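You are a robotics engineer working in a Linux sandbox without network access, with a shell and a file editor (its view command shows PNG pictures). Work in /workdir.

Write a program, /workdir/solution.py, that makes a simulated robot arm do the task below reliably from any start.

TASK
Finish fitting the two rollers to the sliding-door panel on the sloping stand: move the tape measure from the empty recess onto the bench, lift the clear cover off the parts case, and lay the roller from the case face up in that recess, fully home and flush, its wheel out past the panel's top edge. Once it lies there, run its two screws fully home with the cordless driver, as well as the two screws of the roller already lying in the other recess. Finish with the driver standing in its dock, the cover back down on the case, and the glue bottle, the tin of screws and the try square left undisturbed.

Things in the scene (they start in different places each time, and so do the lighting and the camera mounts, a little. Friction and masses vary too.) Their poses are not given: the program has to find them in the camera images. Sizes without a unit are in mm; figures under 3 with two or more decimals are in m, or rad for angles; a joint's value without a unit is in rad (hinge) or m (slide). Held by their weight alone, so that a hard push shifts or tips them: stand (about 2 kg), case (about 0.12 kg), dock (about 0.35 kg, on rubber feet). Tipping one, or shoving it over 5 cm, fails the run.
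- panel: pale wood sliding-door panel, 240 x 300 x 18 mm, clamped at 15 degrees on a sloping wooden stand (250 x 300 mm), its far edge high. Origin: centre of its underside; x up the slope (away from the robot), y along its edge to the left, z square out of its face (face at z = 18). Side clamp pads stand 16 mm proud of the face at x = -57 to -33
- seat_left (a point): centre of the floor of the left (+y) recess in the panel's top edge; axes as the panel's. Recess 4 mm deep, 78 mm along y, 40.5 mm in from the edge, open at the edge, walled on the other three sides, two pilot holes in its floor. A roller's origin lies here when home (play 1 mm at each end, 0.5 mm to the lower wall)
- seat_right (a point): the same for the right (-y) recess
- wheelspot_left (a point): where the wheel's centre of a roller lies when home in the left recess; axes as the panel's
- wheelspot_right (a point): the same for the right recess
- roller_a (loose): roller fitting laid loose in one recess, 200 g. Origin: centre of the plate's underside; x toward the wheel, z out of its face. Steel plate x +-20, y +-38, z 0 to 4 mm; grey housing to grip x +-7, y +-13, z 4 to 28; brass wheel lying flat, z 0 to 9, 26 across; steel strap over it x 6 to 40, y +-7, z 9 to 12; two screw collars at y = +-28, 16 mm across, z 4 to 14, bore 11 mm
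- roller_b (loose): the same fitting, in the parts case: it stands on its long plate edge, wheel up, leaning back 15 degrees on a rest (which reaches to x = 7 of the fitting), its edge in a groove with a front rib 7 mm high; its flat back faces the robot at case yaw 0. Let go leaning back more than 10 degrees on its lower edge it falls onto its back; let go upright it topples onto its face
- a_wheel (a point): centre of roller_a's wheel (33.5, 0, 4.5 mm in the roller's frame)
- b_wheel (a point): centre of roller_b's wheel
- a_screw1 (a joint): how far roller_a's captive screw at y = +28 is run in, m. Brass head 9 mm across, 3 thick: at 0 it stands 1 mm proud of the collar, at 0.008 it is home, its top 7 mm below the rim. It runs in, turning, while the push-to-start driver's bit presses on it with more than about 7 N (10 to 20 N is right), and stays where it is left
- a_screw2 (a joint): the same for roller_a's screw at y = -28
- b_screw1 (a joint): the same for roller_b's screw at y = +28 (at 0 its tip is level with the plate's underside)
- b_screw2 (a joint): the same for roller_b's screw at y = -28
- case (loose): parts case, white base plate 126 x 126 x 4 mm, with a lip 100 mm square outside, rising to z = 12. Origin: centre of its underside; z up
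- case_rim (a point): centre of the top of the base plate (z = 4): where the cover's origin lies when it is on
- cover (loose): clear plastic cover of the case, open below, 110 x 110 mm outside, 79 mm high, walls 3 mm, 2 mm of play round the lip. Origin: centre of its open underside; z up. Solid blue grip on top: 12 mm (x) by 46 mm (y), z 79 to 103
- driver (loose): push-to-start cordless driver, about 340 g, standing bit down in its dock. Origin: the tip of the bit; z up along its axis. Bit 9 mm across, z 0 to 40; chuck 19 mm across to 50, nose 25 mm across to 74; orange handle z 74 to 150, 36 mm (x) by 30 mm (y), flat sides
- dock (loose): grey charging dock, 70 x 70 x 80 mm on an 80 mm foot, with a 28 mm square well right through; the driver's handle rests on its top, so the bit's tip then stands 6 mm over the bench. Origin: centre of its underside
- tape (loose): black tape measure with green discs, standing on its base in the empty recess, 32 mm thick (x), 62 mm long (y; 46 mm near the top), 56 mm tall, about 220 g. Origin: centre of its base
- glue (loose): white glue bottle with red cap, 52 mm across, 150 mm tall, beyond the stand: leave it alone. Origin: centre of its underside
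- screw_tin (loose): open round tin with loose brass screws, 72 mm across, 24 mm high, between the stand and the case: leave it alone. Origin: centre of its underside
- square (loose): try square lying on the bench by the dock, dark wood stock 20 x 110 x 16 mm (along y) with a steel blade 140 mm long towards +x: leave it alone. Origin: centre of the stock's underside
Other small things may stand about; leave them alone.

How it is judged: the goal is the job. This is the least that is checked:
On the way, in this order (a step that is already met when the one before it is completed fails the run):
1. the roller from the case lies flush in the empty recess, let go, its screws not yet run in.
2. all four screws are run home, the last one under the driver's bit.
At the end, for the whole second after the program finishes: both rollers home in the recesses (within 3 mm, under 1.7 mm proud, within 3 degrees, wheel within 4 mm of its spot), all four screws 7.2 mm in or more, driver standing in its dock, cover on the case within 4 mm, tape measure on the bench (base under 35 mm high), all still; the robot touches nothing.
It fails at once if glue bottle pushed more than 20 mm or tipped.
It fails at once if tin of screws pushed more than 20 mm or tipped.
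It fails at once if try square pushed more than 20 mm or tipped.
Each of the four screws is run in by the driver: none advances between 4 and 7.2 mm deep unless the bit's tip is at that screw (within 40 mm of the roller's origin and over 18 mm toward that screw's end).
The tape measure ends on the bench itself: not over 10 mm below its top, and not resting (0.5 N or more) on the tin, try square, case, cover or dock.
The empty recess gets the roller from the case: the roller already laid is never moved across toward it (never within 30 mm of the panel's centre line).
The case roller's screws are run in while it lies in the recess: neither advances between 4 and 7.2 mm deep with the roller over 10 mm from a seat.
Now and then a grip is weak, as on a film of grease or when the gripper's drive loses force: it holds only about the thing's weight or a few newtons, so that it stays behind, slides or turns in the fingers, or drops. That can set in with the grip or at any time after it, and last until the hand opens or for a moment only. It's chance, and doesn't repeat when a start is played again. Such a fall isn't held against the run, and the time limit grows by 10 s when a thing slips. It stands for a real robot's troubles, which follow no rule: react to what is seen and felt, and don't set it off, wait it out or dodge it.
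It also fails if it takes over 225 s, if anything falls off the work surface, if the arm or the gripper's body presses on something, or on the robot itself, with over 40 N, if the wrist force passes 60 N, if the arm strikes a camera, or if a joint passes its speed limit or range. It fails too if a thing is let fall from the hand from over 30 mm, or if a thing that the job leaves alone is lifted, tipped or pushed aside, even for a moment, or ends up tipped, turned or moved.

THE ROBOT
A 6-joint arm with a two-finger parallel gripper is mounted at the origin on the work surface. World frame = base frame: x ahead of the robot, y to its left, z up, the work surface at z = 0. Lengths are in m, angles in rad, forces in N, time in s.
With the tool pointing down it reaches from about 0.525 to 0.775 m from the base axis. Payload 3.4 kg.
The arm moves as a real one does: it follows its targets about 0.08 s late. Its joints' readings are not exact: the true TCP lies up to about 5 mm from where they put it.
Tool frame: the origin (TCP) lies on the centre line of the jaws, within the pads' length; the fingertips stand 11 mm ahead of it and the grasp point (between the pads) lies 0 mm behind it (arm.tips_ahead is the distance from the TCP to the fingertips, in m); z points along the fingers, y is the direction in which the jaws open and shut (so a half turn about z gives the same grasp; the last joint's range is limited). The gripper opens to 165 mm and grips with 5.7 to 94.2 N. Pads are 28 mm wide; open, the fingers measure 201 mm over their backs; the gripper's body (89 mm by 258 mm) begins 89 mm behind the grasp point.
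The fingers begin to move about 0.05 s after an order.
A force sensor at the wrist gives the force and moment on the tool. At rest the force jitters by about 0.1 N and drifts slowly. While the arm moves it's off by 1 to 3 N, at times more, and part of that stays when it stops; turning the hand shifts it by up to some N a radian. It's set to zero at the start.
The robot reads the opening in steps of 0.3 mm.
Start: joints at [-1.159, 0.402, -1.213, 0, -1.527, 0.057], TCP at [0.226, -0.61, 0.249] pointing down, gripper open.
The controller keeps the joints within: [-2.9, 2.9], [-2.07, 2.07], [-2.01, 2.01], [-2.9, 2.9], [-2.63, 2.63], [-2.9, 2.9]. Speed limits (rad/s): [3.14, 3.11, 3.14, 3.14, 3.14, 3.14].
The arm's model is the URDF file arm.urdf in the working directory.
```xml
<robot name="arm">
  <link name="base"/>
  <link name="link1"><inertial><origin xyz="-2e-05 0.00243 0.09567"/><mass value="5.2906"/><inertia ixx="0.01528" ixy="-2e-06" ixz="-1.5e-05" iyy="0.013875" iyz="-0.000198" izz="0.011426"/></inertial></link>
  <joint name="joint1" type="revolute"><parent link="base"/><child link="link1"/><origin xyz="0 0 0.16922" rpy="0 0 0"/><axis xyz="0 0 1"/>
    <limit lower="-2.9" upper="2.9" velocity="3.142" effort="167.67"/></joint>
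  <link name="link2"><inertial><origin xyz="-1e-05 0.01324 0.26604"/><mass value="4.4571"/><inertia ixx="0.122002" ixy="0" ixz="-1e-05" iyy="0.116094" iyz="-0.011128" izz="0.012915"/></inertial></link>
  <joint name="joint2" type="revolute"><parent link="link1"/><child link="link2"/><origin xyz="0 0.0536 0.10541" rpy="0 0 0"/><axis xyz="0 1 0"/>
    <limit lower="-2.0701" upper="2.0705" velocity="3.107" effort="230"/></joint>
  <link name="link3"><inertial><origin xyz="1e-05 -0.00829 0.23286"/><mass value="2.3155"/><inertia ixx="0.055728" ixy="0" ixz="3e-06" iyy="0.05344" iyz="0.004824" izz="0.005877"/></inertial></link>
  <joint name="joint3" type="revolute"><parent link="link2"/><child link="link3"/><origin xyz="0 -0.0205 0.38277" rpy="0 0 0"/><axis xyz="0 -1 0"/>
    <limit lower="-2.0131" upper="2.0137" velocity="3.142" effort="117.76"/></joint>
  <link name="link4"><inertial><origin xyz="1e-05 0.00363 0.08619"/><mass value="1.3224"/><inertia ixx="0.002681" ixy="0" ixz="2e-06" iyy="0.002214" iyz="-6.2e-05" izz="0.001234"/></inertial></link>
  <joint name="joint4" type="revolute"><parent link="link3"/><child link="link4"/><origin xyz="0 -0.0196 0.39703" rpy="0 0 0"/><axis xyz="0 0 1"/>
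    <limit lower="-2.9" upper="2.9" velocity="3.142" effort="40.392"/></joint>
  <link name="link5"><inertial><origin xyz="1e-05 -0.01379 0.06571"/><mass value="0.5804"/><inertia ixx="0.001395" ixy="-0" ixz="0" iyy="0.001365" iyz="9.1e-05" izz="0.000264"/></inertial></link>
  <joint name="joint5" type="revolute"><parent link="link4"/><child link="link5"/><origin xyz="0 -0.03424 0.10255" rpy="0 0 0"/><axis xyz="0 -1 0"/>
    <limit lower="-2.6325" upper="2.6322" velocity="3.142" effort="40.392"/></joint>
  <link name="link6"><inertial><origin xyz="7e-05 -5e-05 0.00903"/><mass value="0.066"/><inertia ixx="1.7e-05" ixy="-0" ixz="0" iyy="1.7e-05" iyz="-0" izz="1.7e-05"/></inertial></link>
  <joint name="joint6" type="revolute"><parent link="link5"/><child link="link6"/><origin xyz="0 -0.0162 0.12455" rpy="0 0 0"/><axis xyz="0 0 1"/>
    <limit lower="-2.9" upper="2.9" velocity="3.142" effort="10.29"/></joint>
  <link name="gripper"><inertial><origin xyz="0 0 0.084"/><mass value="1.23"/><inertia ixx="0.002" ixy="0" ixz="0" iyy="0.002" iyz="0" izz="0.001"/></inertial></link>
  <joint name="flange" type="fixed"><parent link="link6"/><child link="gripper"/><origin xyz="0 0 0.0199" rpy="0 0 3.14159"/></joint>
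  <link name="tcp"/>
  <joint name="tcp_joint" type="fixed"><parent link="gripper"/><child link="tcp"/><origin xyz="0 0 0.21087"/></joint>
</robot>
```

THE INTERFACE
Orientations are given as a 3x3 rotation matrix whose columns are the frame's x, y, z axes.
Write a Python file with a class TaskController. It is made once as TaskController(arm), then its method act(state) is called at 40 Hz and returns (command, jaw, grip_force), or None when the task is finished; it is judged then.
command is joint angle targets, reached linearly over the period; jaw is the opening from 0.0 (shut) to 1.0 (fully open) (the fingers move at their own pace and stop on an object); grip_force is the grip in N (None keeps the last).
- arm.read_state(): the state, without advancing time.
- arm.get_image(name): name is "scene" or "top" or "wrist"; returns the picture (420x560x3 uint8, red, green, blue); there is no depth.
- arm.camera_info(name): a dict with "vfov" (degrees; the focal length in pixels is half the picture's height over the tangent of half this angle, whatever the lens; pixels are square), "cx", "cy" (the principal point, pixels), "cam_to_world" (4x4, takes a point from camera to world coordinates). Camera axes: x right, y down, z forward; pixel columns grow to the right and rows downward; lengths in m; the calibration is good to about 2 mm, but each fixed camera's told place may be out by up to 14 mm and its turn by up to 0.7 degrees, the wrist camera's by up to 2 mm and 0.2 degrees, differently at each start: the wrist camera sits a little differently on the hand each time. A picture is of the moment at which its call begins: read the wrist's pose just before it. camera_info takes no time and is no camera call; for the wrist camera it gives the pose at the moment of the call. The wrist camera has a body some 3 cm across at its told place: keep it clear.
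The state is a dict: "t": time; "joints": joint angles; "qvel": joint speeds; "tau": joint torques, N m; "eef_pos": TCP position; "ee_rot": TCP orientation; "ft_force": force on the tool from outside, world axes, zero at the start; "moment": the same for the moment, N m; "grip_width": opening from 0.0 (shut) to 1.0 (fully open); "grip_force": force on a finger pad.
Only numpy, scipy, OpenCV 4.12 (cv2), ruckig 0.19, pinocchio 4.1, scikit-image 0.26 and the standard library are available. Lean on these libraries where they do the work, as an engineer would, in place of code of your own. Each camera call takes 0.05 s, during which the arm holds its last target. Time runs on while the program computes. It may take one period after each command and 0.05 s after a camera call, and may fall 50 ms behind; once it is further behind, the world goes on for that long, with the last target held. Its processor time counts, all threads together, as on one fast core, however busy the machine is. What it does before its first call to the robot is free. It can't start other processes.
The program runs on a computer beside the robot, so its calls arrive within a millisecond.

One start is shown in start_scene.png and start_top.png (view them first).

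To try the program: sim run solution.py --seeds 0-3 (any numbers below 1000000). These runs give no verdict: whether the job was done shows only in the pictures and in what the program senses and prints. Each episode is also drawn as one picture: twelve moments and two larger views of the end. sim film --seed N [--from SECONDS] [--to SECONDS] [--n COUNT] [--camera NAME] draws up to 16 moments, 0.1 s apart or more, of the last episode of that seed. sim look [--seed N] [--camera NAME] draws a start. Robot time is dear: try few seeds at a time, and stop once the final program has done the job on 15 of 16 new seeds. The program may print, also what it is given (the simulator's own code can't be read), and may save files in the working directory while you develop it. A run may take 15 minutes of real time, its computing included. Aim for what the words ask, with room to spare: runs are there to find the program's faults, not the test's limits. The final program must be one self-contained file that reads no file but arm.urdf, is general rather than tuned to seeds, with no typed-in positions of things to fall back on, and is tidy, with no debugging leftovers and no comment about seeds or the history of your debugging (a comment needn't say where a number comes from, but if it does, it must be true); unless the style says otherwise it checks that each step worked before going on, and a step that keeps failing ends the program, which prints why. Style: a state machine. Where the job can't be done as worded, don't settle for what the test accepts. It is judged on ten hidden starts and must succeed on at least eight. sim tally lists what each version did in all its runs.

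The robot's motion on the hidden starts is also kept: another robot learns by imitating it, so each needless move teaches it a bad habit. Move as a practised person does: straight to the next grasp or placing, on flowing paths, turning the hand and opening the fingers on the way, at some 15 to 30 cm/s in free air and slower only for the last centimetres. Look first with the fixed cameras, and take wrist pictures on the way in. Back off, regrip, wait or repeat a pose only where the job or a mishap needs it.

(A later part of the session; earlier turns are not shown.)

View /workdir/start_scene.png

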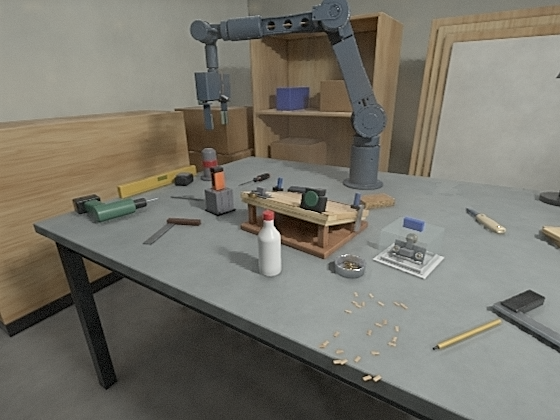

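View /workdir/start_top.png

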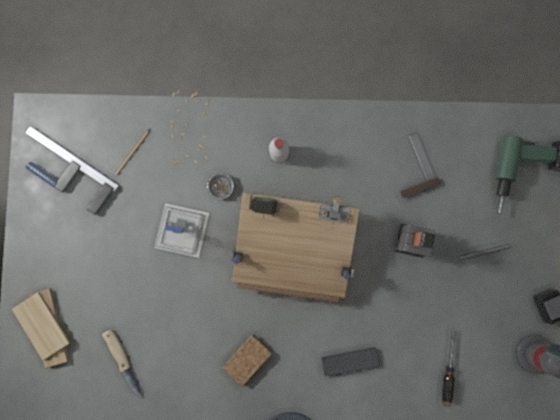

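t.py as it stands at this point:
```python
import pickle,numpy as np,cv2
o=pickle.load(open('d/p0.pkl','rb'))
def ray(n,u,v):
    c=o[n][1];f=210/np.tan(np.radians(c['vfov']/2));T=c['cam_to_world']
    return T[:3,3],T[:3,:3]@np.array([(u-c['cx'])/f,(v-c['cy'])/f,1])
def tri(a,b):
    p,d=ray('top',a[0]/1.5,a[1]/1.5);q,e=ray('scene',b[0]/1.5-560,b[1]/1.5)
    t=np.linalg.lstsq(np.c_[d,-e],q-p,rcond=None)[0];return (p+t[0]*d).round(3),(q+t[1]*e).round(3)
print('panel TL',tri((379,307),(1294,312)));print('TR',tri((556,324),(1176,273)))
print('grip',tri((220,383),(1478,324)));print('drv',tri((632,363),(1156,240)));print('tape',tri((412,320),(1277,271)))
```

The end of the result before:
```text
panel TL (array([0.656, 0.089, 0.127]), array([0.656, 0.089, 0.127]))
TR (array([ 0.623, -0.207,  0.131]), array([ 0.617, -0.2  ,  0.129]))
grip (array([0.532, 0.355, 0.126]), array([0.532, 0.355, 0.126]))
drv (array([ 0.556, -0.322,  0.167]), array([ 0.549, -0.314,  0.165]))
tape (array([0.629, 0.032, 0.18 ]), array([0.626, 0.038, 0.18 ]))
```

```bash
cd /workdir; cat src/a_motion.py > survey.py; cat >> survey.py <<'E'
import pickle,time
class TaskController:
    def __init__(s, arm):
        s.arm=arm; s.k=Kinematics(); s.g=s.run(); s.log=[]; s.tr=[]
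    def act(s,st):
        s.st=st; s.tr.append(st)
        try: next(s.g)
        except StopIteration:
            pickle.dump((s.log,s.tr),open('d/survey.pkl','wb')); return None
        st['cmd']=s.q
        return s.q,s.jaw,30
    def go(s,poses,snap=('wrist',)):
        p=Path(s.c,poses,[.3]*len(poses)); t=0
        while t<p.duration:
            t+=PERIOD; s.c=p.at(t); q=s.k.solve(from_coords(s.c),s.q)
            if q is None: print('unreach',s.c); break
            s.q=q; yield
        for i in range(8): yield
        for n in snap:
            st=s.arm.read_state(); ci=s.arm.camera_info(n); s.log.append((n,s.arm.get_image(n),ci,st))
            if n=='wrist': print((inverse(s.k.forward(st['joints']))@ci['cam_to_world'])[:3,3].round(5),(s.k.forward(st['joints'])[:3,3]-st['eef_pos']).round(5),(st['eef_pos']-s.c[:3]).round(4),st['ft_force'].round(2))
    def run(s):
        s.q=s.st['joints']; s.c=to_coords(s.k.forward(s.q)); s.jaw=1
        D=frame(rotation=DOWN)
        yield from s.go([from_coords(s.c)],('top','scene','wrist'))
        s.jaw=.4
        drv=frame((.553,-.32,.17))
        yield from s.go([drv@offset(-30,0,90)@D])
        yield from s.go([drv@offset(0,0,30)@D])
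        P=frame((.64,-.059,.125))@turn(EZ,-6.3*DEG)@turn(EY,-15*DEG)
        yield from s.go([P@offset(-20,-95,140)@D])
        yield from s.go([P@offset(-20,-95,55)@D])
        s.jaw=.16
        yield from s.go([P@offset(-20,0,170)@D])
        s.jaw=.5
        yield from s.go([P@offset(-20,95,90)@D],('wrist','scene'))
        C=frame((.535,.36,0))@turn(EZ,4*DEG)
        yield from s.go([C@offset(0,0,220)@D])
        yield from s.go([C@offset(0,0,135)@D],('wrist','scene'))
        s.jaw=0
        yield from s.go([C@offset(30,0,140)@turn(EY,30*DEG)@turn(EZ,np.pi)@D],('wrist','scene'))
E
time sim run survey.py --seeds 0; cat > t.py <<'E'
import pickle,numpy as np,cv2
L,tr=pickle.load(open('d/survey.pkl','rb'))
W=[cv2.resize(l[1][:,:,::-1],None,fx=1.7,fy=1.7,interpolation=cv2.INTER_CUBIC) for l in L if l[0]=='wrist'][1:]+[cv2.resize(l[1][60:270,220:500,::-1],None,fx=3.4,fy=3.4,interpolation=cv2.INTER_CUBIC) for l in L if l[0]=='scene'][1:]
for k in range(3): cv2.imwrite(f'm{k}.png',np.vstack([np.hstack(W[4*k:4*k+2]),np.hstack(W[4*k+2:4*k+4])]))
E
python3 t.py
```

View /workdir/m0.png

View /workdir/m1.png

View /workdir/m2.png

```text
seed 0: ran (14.27 s)
  peaks (forces smoothed over 0.04 s; joint_speed as a share of its limit): {'wrist_N': 2.35, 'joint_speed': 0.49}
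  printed:
    [ 0.08489  0.00933 -0.19191] [ 0. -0.  0.] [-0.  0. -0.] [-0.02 -0.07 -0.09]
    [ 0.08489  0.00933 -0.19191] [-0.  0.  0.] [-0.0002  0.0003  0.0002] [-5.53 -2.4  -0.51]
    [ 0.08489  0.00933 -0.19191] [0. 0. 0.] [ 0.0001 -0.0003 -0.001 ] [-5.51 -2.56 -0.05]
    [ 0.08489  0.00933 -0.19191] [-0.  0.  0.] [ 0.0001  0.0023 -0.0006] [-4.96 -1.69 -1.87]
    [ 0.08489  0.00933 -0.19191] [0. 0. 0.] [-0.0005 -0.0014  0.0007] [-5.03 -1.86 -1.02]
    [ 0.08489  0.00933 -0.19191] [0. 0. 0.] [-0.0003  0.0011 -0.0025] [-4.96 -1.6  -1.18]
    [ 0.08489  0.00933 -0.19191] [ 0. -0. -0.] [0.0006 0.0001 0.0031] [-4.64 -1.98 -1.36]
    [ 0.08489  0.00933 -0.19191] [ 0. -0.  0.] [-0.0002 -0.0007 -0.0024] [-5.88 -2.9  -0.24]
    [ 0.08489  0.00933 -0.19191] [-0.  0.  0.] [0.0004 0.0011 0.0023] [-5.73 -2.63  0.07]
    [ 0.08489  0.00933 -0.19191] [0. 0. 0.] [-0.0014  0.0014 -0.0036] [ 2.62 -7.34 -2.1 ]
seed 0 drawn, picture: /workdir/pics/film_2_0.png
1 run

real	1m23.837s
user	0m0.097s
sys	0m0.046s
```

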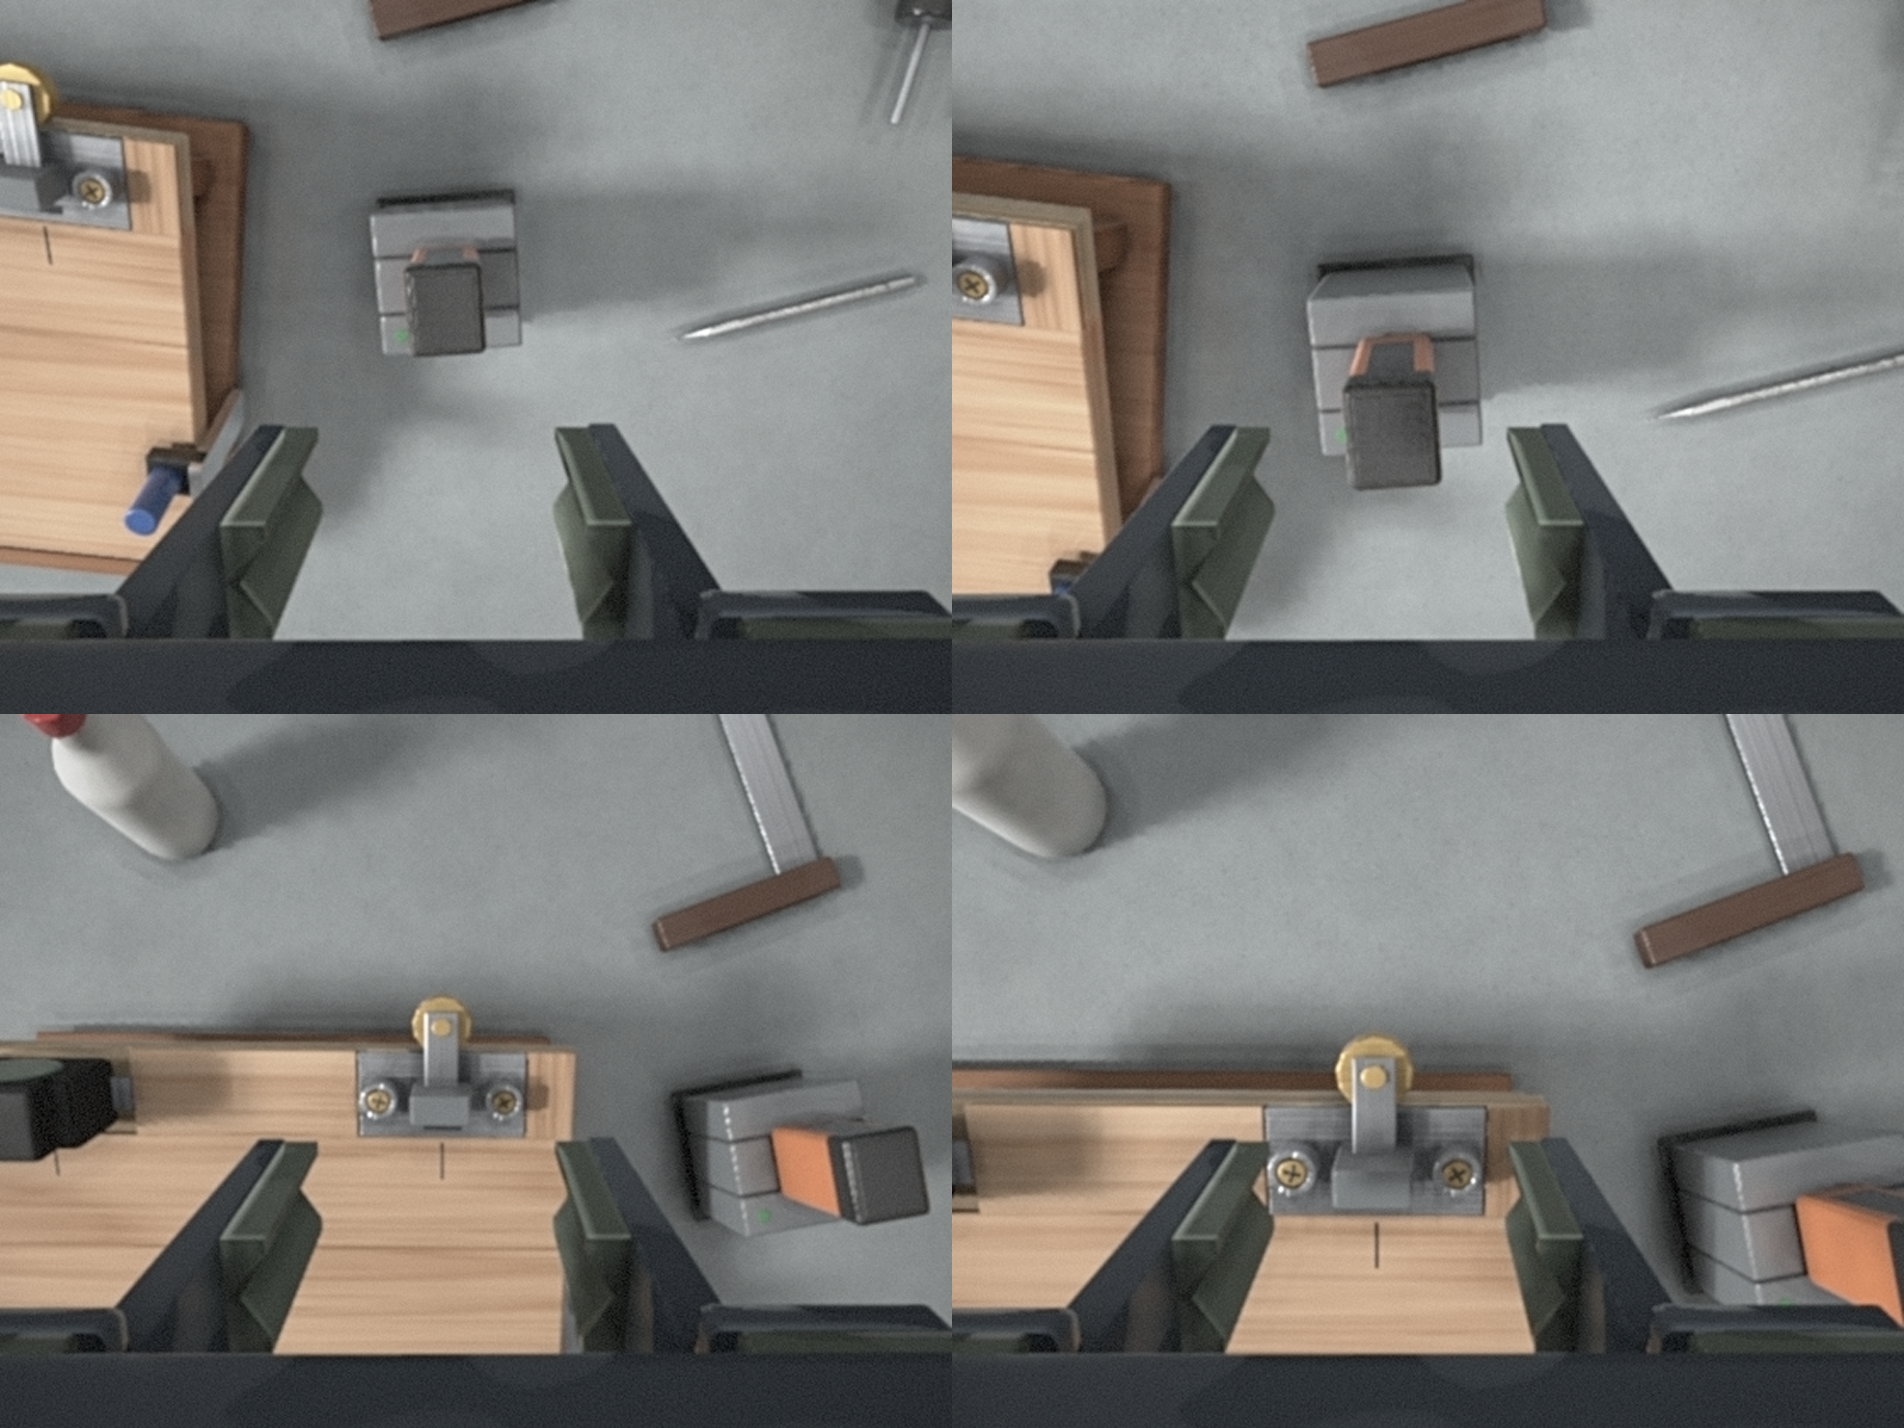

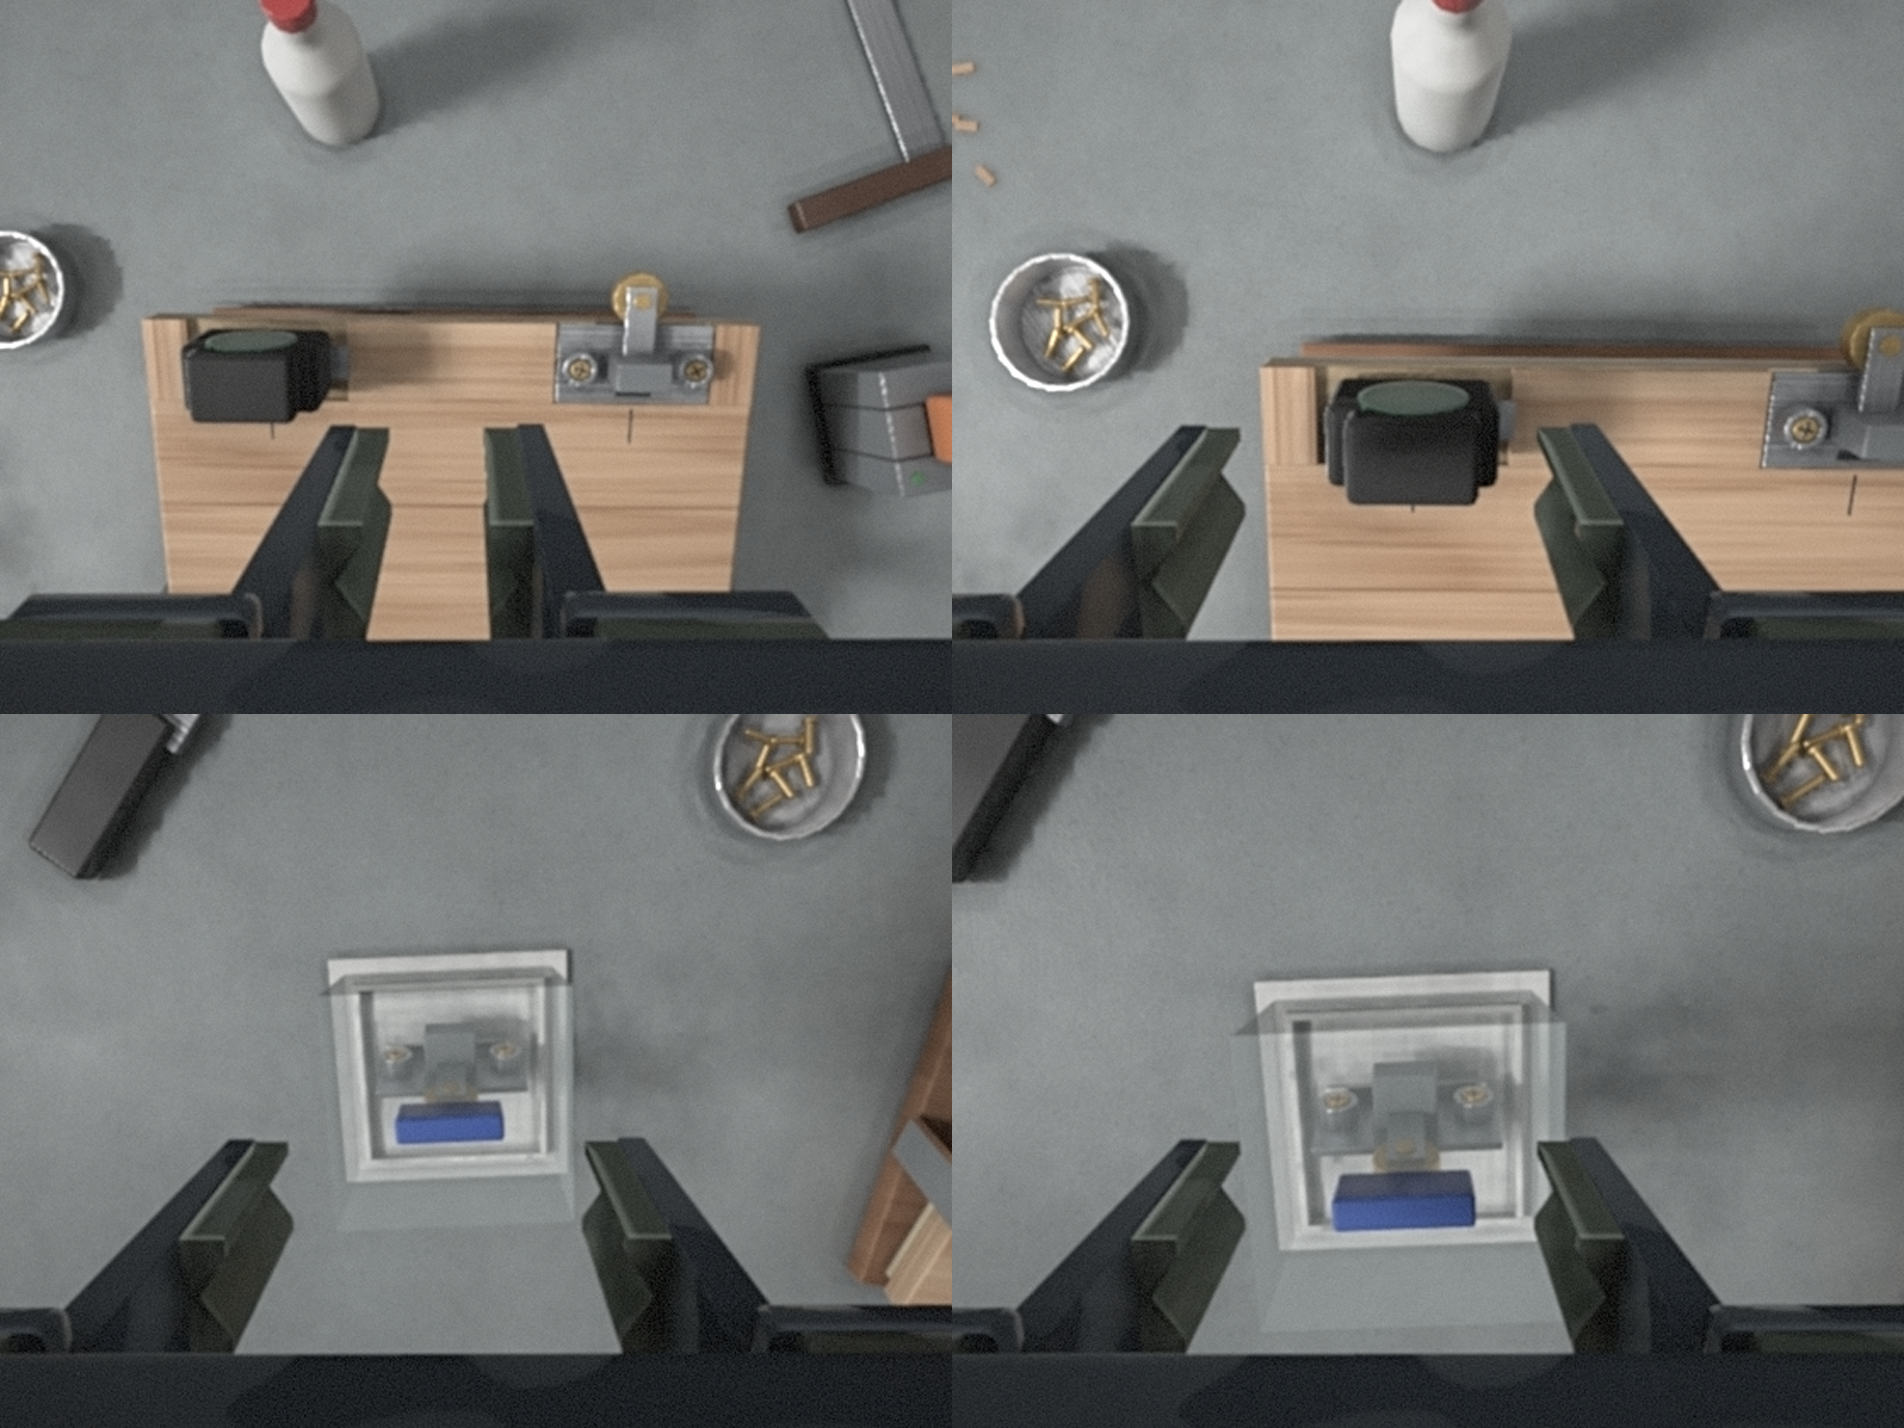

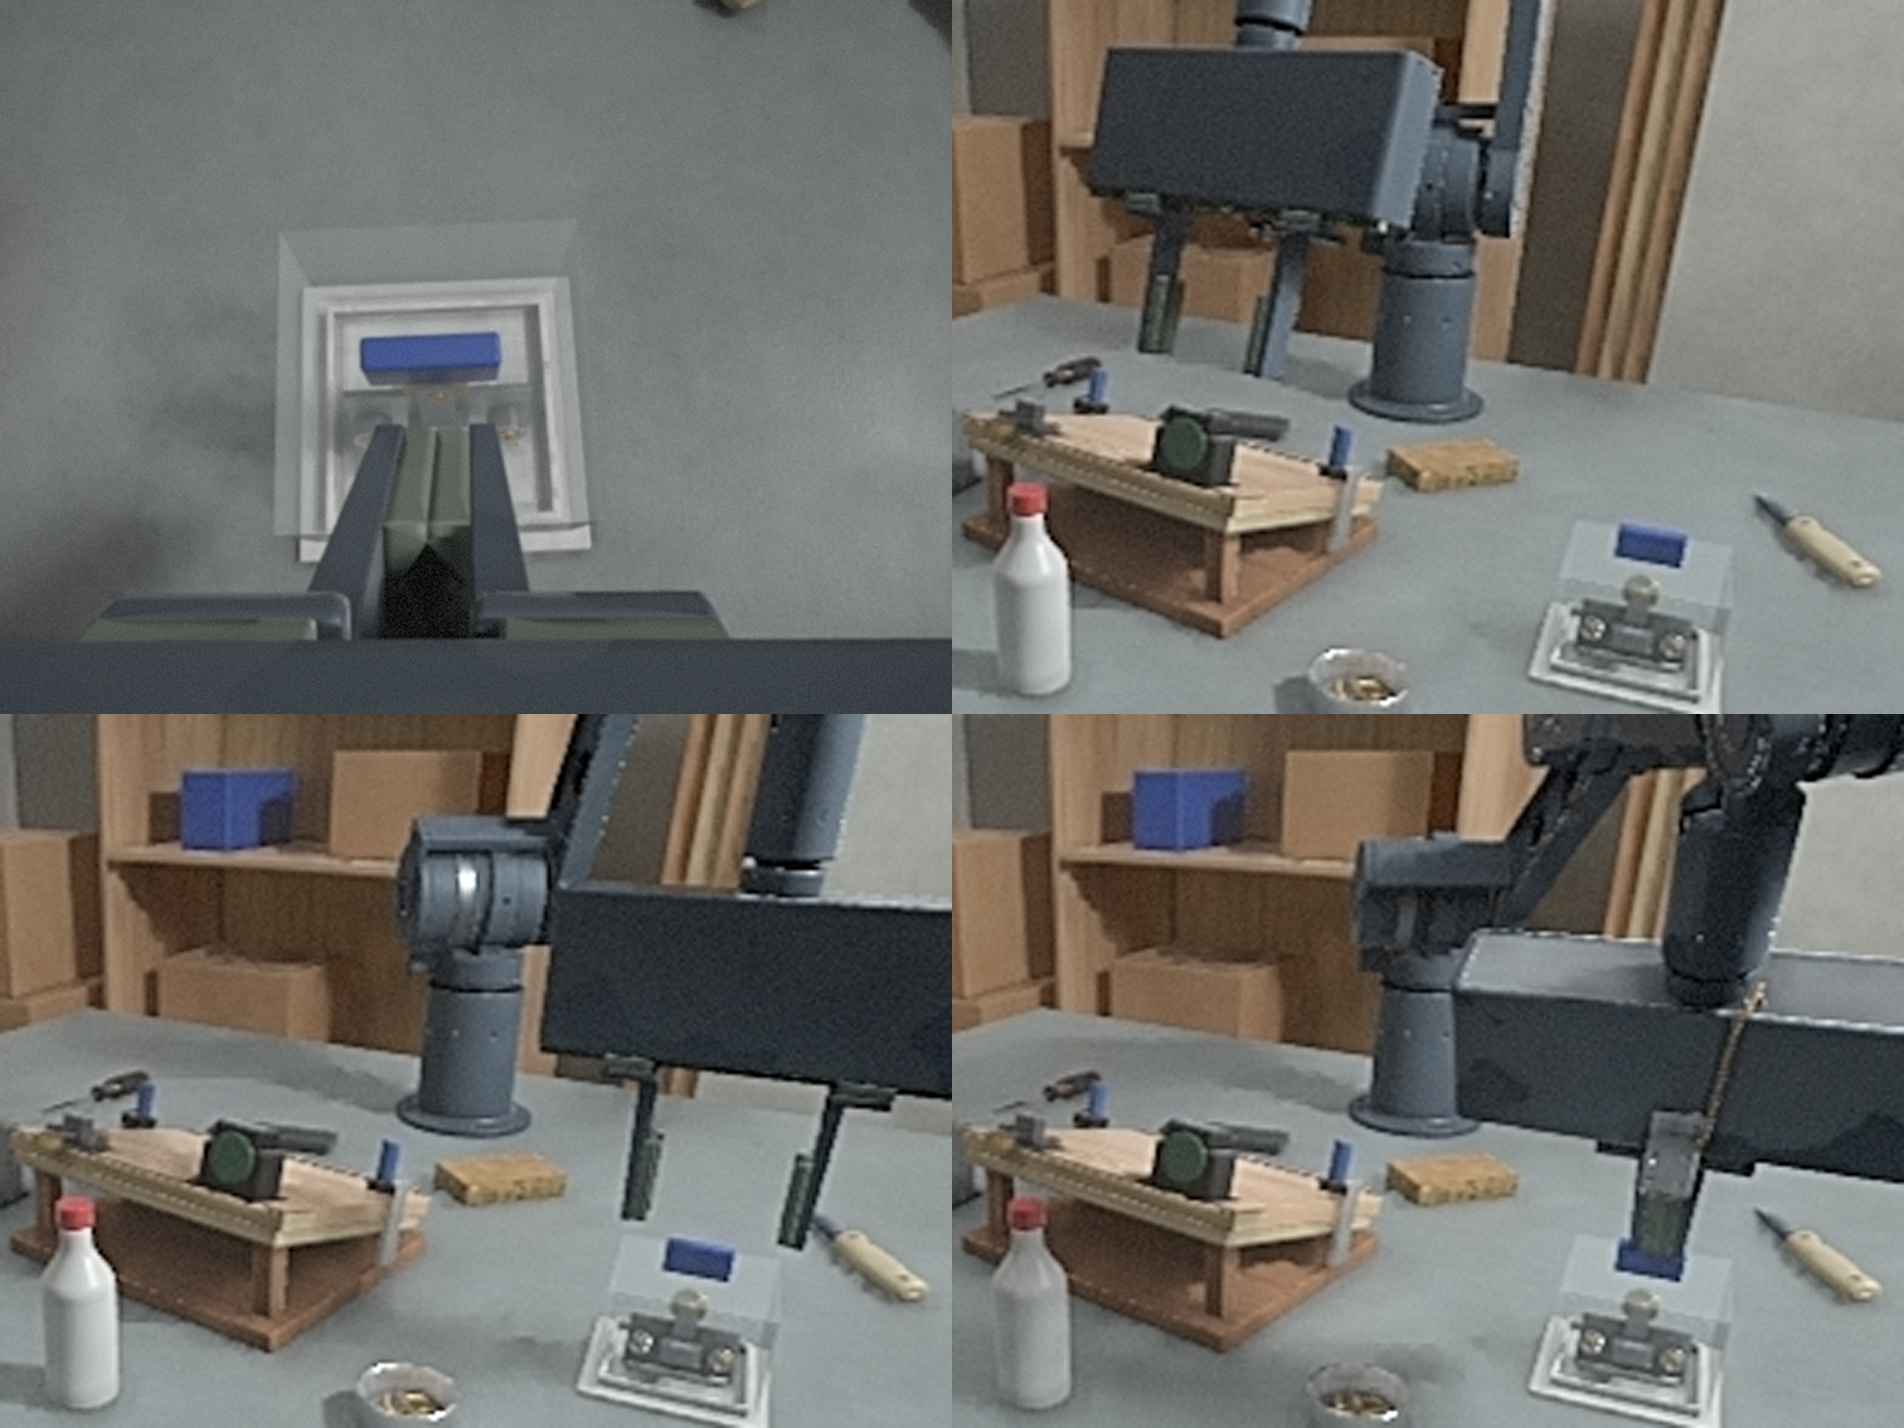

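```bash
cd /workdir; python3 -c "import matplotlib; print(matplotlib.__version__)"; cat > plot.py <<'E'
import numpy as np,cv2
def plot(t,rows,fn='m.png',W=1800,H=260,marks=()):
    out=[];t=np.array(t)
    for name,Y in rows:
        Y=np.array(Y,float).reshape(len(t),-1);im=np.full((H,W,3),255,np.uint8);lo,hi=Y.min(),Y.max()+1e-9
        X=lambda x:60+(x-t[0])/(t[-1]-t[0])*(W-70)
        for v in np.linspace(lo,hi,5).tolist()+[0]:
            y=int(H-15-(v-lo)/(hi-lo)*(H-30)) if lo<=v<=hi else -50;cv2.line(im,(60,y),(W,y),(220,)*3);cv2.putText(im,'%.2f'%v,(0,y+4),0,.4,(0,0,0))
        for s in np.arange(np.ceil(t[0]),t[-1],1 if t[-1]-t[0]<40 else 5):
            cv2.line(im,(int(X(s)),0),(int(X(s)),H),(220,)*3);cv2.putText(im,'%d'%s,(int(X(s)),H-2),0,.4,(0,0,0))
        for j in range(Y.shape[1]):
            cv2.polylines(im,[np.c_[X(t),H-15-(Y[:,j]-lo)/(hi-lo)*(H-30)].astype(np.int32)],False,[(0,0,255),(0,160,0),(255,0,0),(200,200,0),(200,0,200),(0,0,0)][j],1,cv2.LINE_AA)
        cv2.putText(im,name,(70,14),0,.5,(0,0,0));out.append(im)
    cv2.imwrite(fn,np.vstack(out))
E
cat > t.py <<'E'
import pickle,numpy as np,cv2
from plot import plot
from survey import *
L,tr=pickle.load(open('d/survey.pkl','rb'));tr=tr[:-1];k=Kinematics()
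g=lambda n:np.array([s[n] for s in tr])
P=np.array([k.forward(q)[:3,3] for q in g('cmd')])
t=g('t');Pd=np.array([np.interp(t-0.09,t,P[:,i]) for i in range(3)]).T
Qd=np.array([np.interp(t-0.09,t,g('cmd')[:,i]) for i in range(6)]).T
plot(t,[('cmd vel',np.gradient(P,axis=0)*40),('err vs delayed mm',np.clip((g('eef_pos')-Pd)*1e3,-8,8)),('q err mrad',np.clip((g('joints')-Qd)*1e3,-12,12)),('F',g('ft_force')),('F tool',[s['ee_rot'].T@s['ft_force'] for s in tr]),('M',g('moment'))])
E
python3 t.py
```

View /workdir/m.png

```text
Traceback (most recent call last):
  File "<string>", line 1, in <module>
    import matplotlib; print(matplotlib.__version__)
    ^^^^^^^^^^^^^^^^^
ModuleNotFoundError: No module named 'matplotlib'
```

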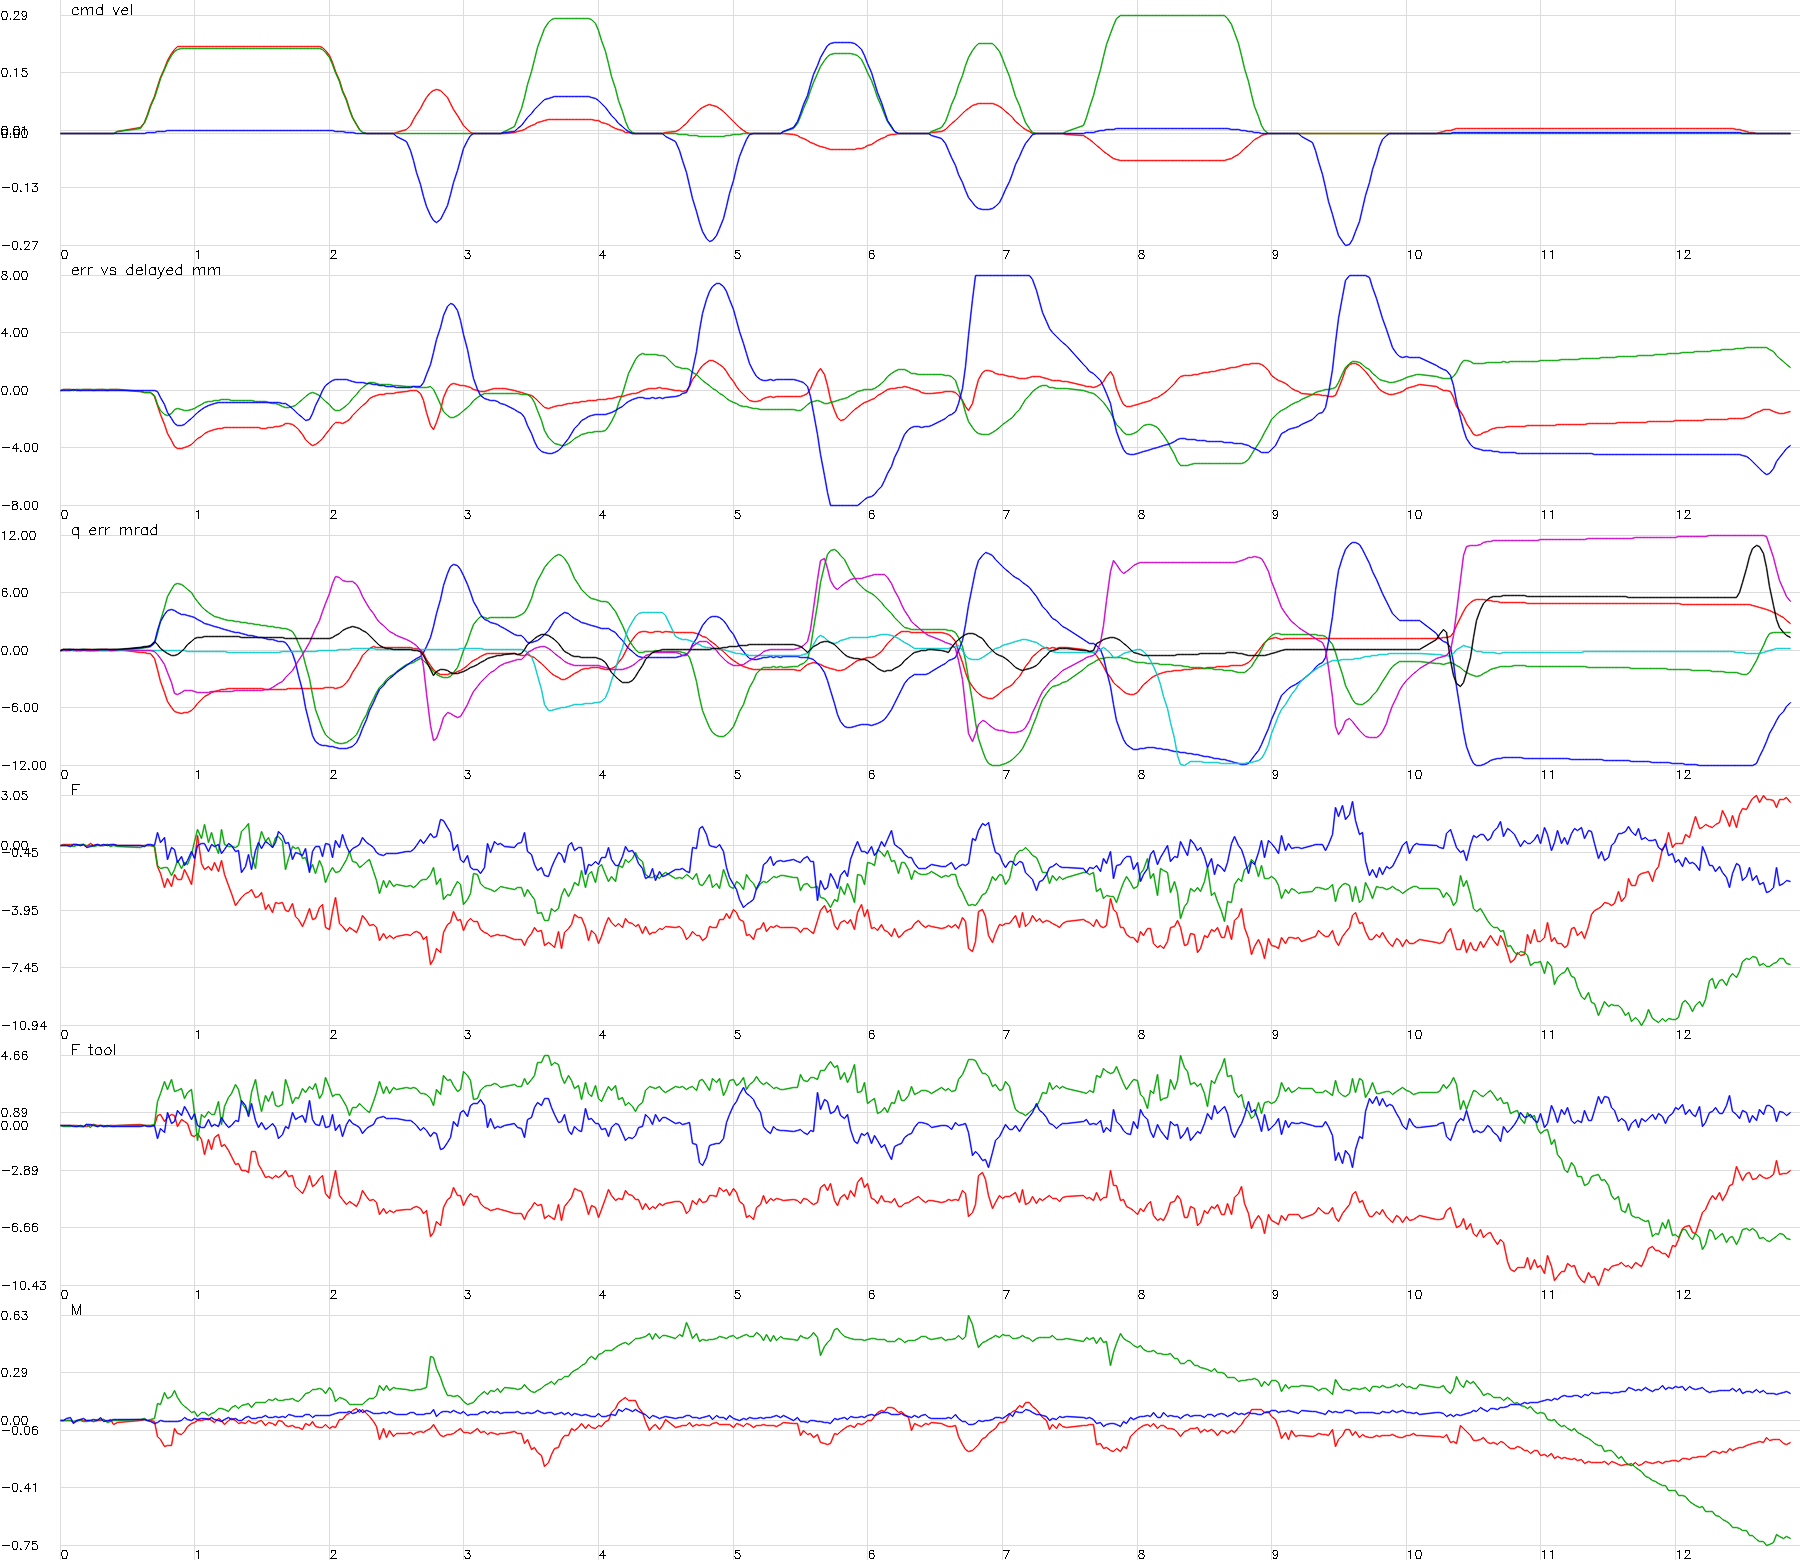

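```bash
cd /workdir; cat src/a_motion.py > ident.py; cat >> ident.py <<'E'
import pickle,time
class TaskController:
    def __init__(s, arm):
        s.arm=arm; s.k=Kinematics(); s.g=s.run(); s.tr=[]; s.ki=0; s.kp=0; s.I=np.zeros(6); s.h=[]
    def act(s,st):
        s.st=st; s.tr.append(st)
        try: next(s.g)
        except StopIteration:
            pickle.dump(s.tr[:-1],open('d/ident.pkl','wb')); return None
        s.h.append(s.q); e=(s.h[max(-len(s.h),-5)]*.6+s.h[max(-len(s.h),-4)]*.4)-st['joints']
        s.I=np.clip(s.I+s.ki*PERIOD*e,-.02,.02)
        st['ref']=s.q; st['cmd']=s.q+s.I+s.kp*e
        return st['cmd'],1,30
    def go(s,d,v,w=24):
        p=Path(s.c,[offset(*d)@from_coords(s.c)],[v]); t=0
        while t<p.duration:
            t+=PERIOD; s.c=p.at(t); s.q=s.k.solve(from_coords(s.c),s.q); yield
        for i in range(w): yield
    def run(s):
        s.q=s.st['joints']; s.c=to_coords(s.k.forward(s.q))
        for s.ki,s.kp in ((0,0),(4,0),(6,.5)):
            yield from s.go((100,80,30),.25,40)
            yield from s.go((0,0,-20),.015)
            yield from s.go((1,1,0),.015)
            yield from s.go((-101,-81,-10),.25)
E
sim run ident.py --seeds 1;cat > t.py <<'E'
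import pickle,numpy as np,cv2
from plot import plot
from survey import *
tr=pickle.load(open('d/ident.pkl','rb'));k=Kinematics()
g=lambda n:np.array([s[n] for s in tr])
P=np.array([k.forward(q)[:3,3] for q in g('ref')])
t=g('t');Pd=np.array([np.interp(t-0.09,t,P[:,i]) for i in range(3)]).T
Qd=np.array([np.interp(t-0.09,t,g('ref')[:,i]) for i in range(6)]).T
G=np.array([pin.computeGeneralizedGravity(k.model,k.data,q).copy() for q in g('joints')])
plot(t,[('qvel',g('qvel')),('err vs delayed mm',np.clip((g('eef_pos')-Pd)*1e3,-4,4)),('q err mrad',np.clip((g('joints')-Qd)*1e3,-12,12)),('corr',(g('cmd')-g('ref'))*1e3),('tau-g',g('tau')-G),('F',g('ft_force'))])
E
python3 t.py
```

View /workdir/m.png

```text
seed 1: ran (20.05 s)
  peaks (forces smoothed over 0.04 s; joint_speed as a share of its limit): {'wrist_N': 2.29, 'joint_speed': 0.13}
seed 1 drawn, picture: /workdir/pics/film_3_1.png
1 run
```

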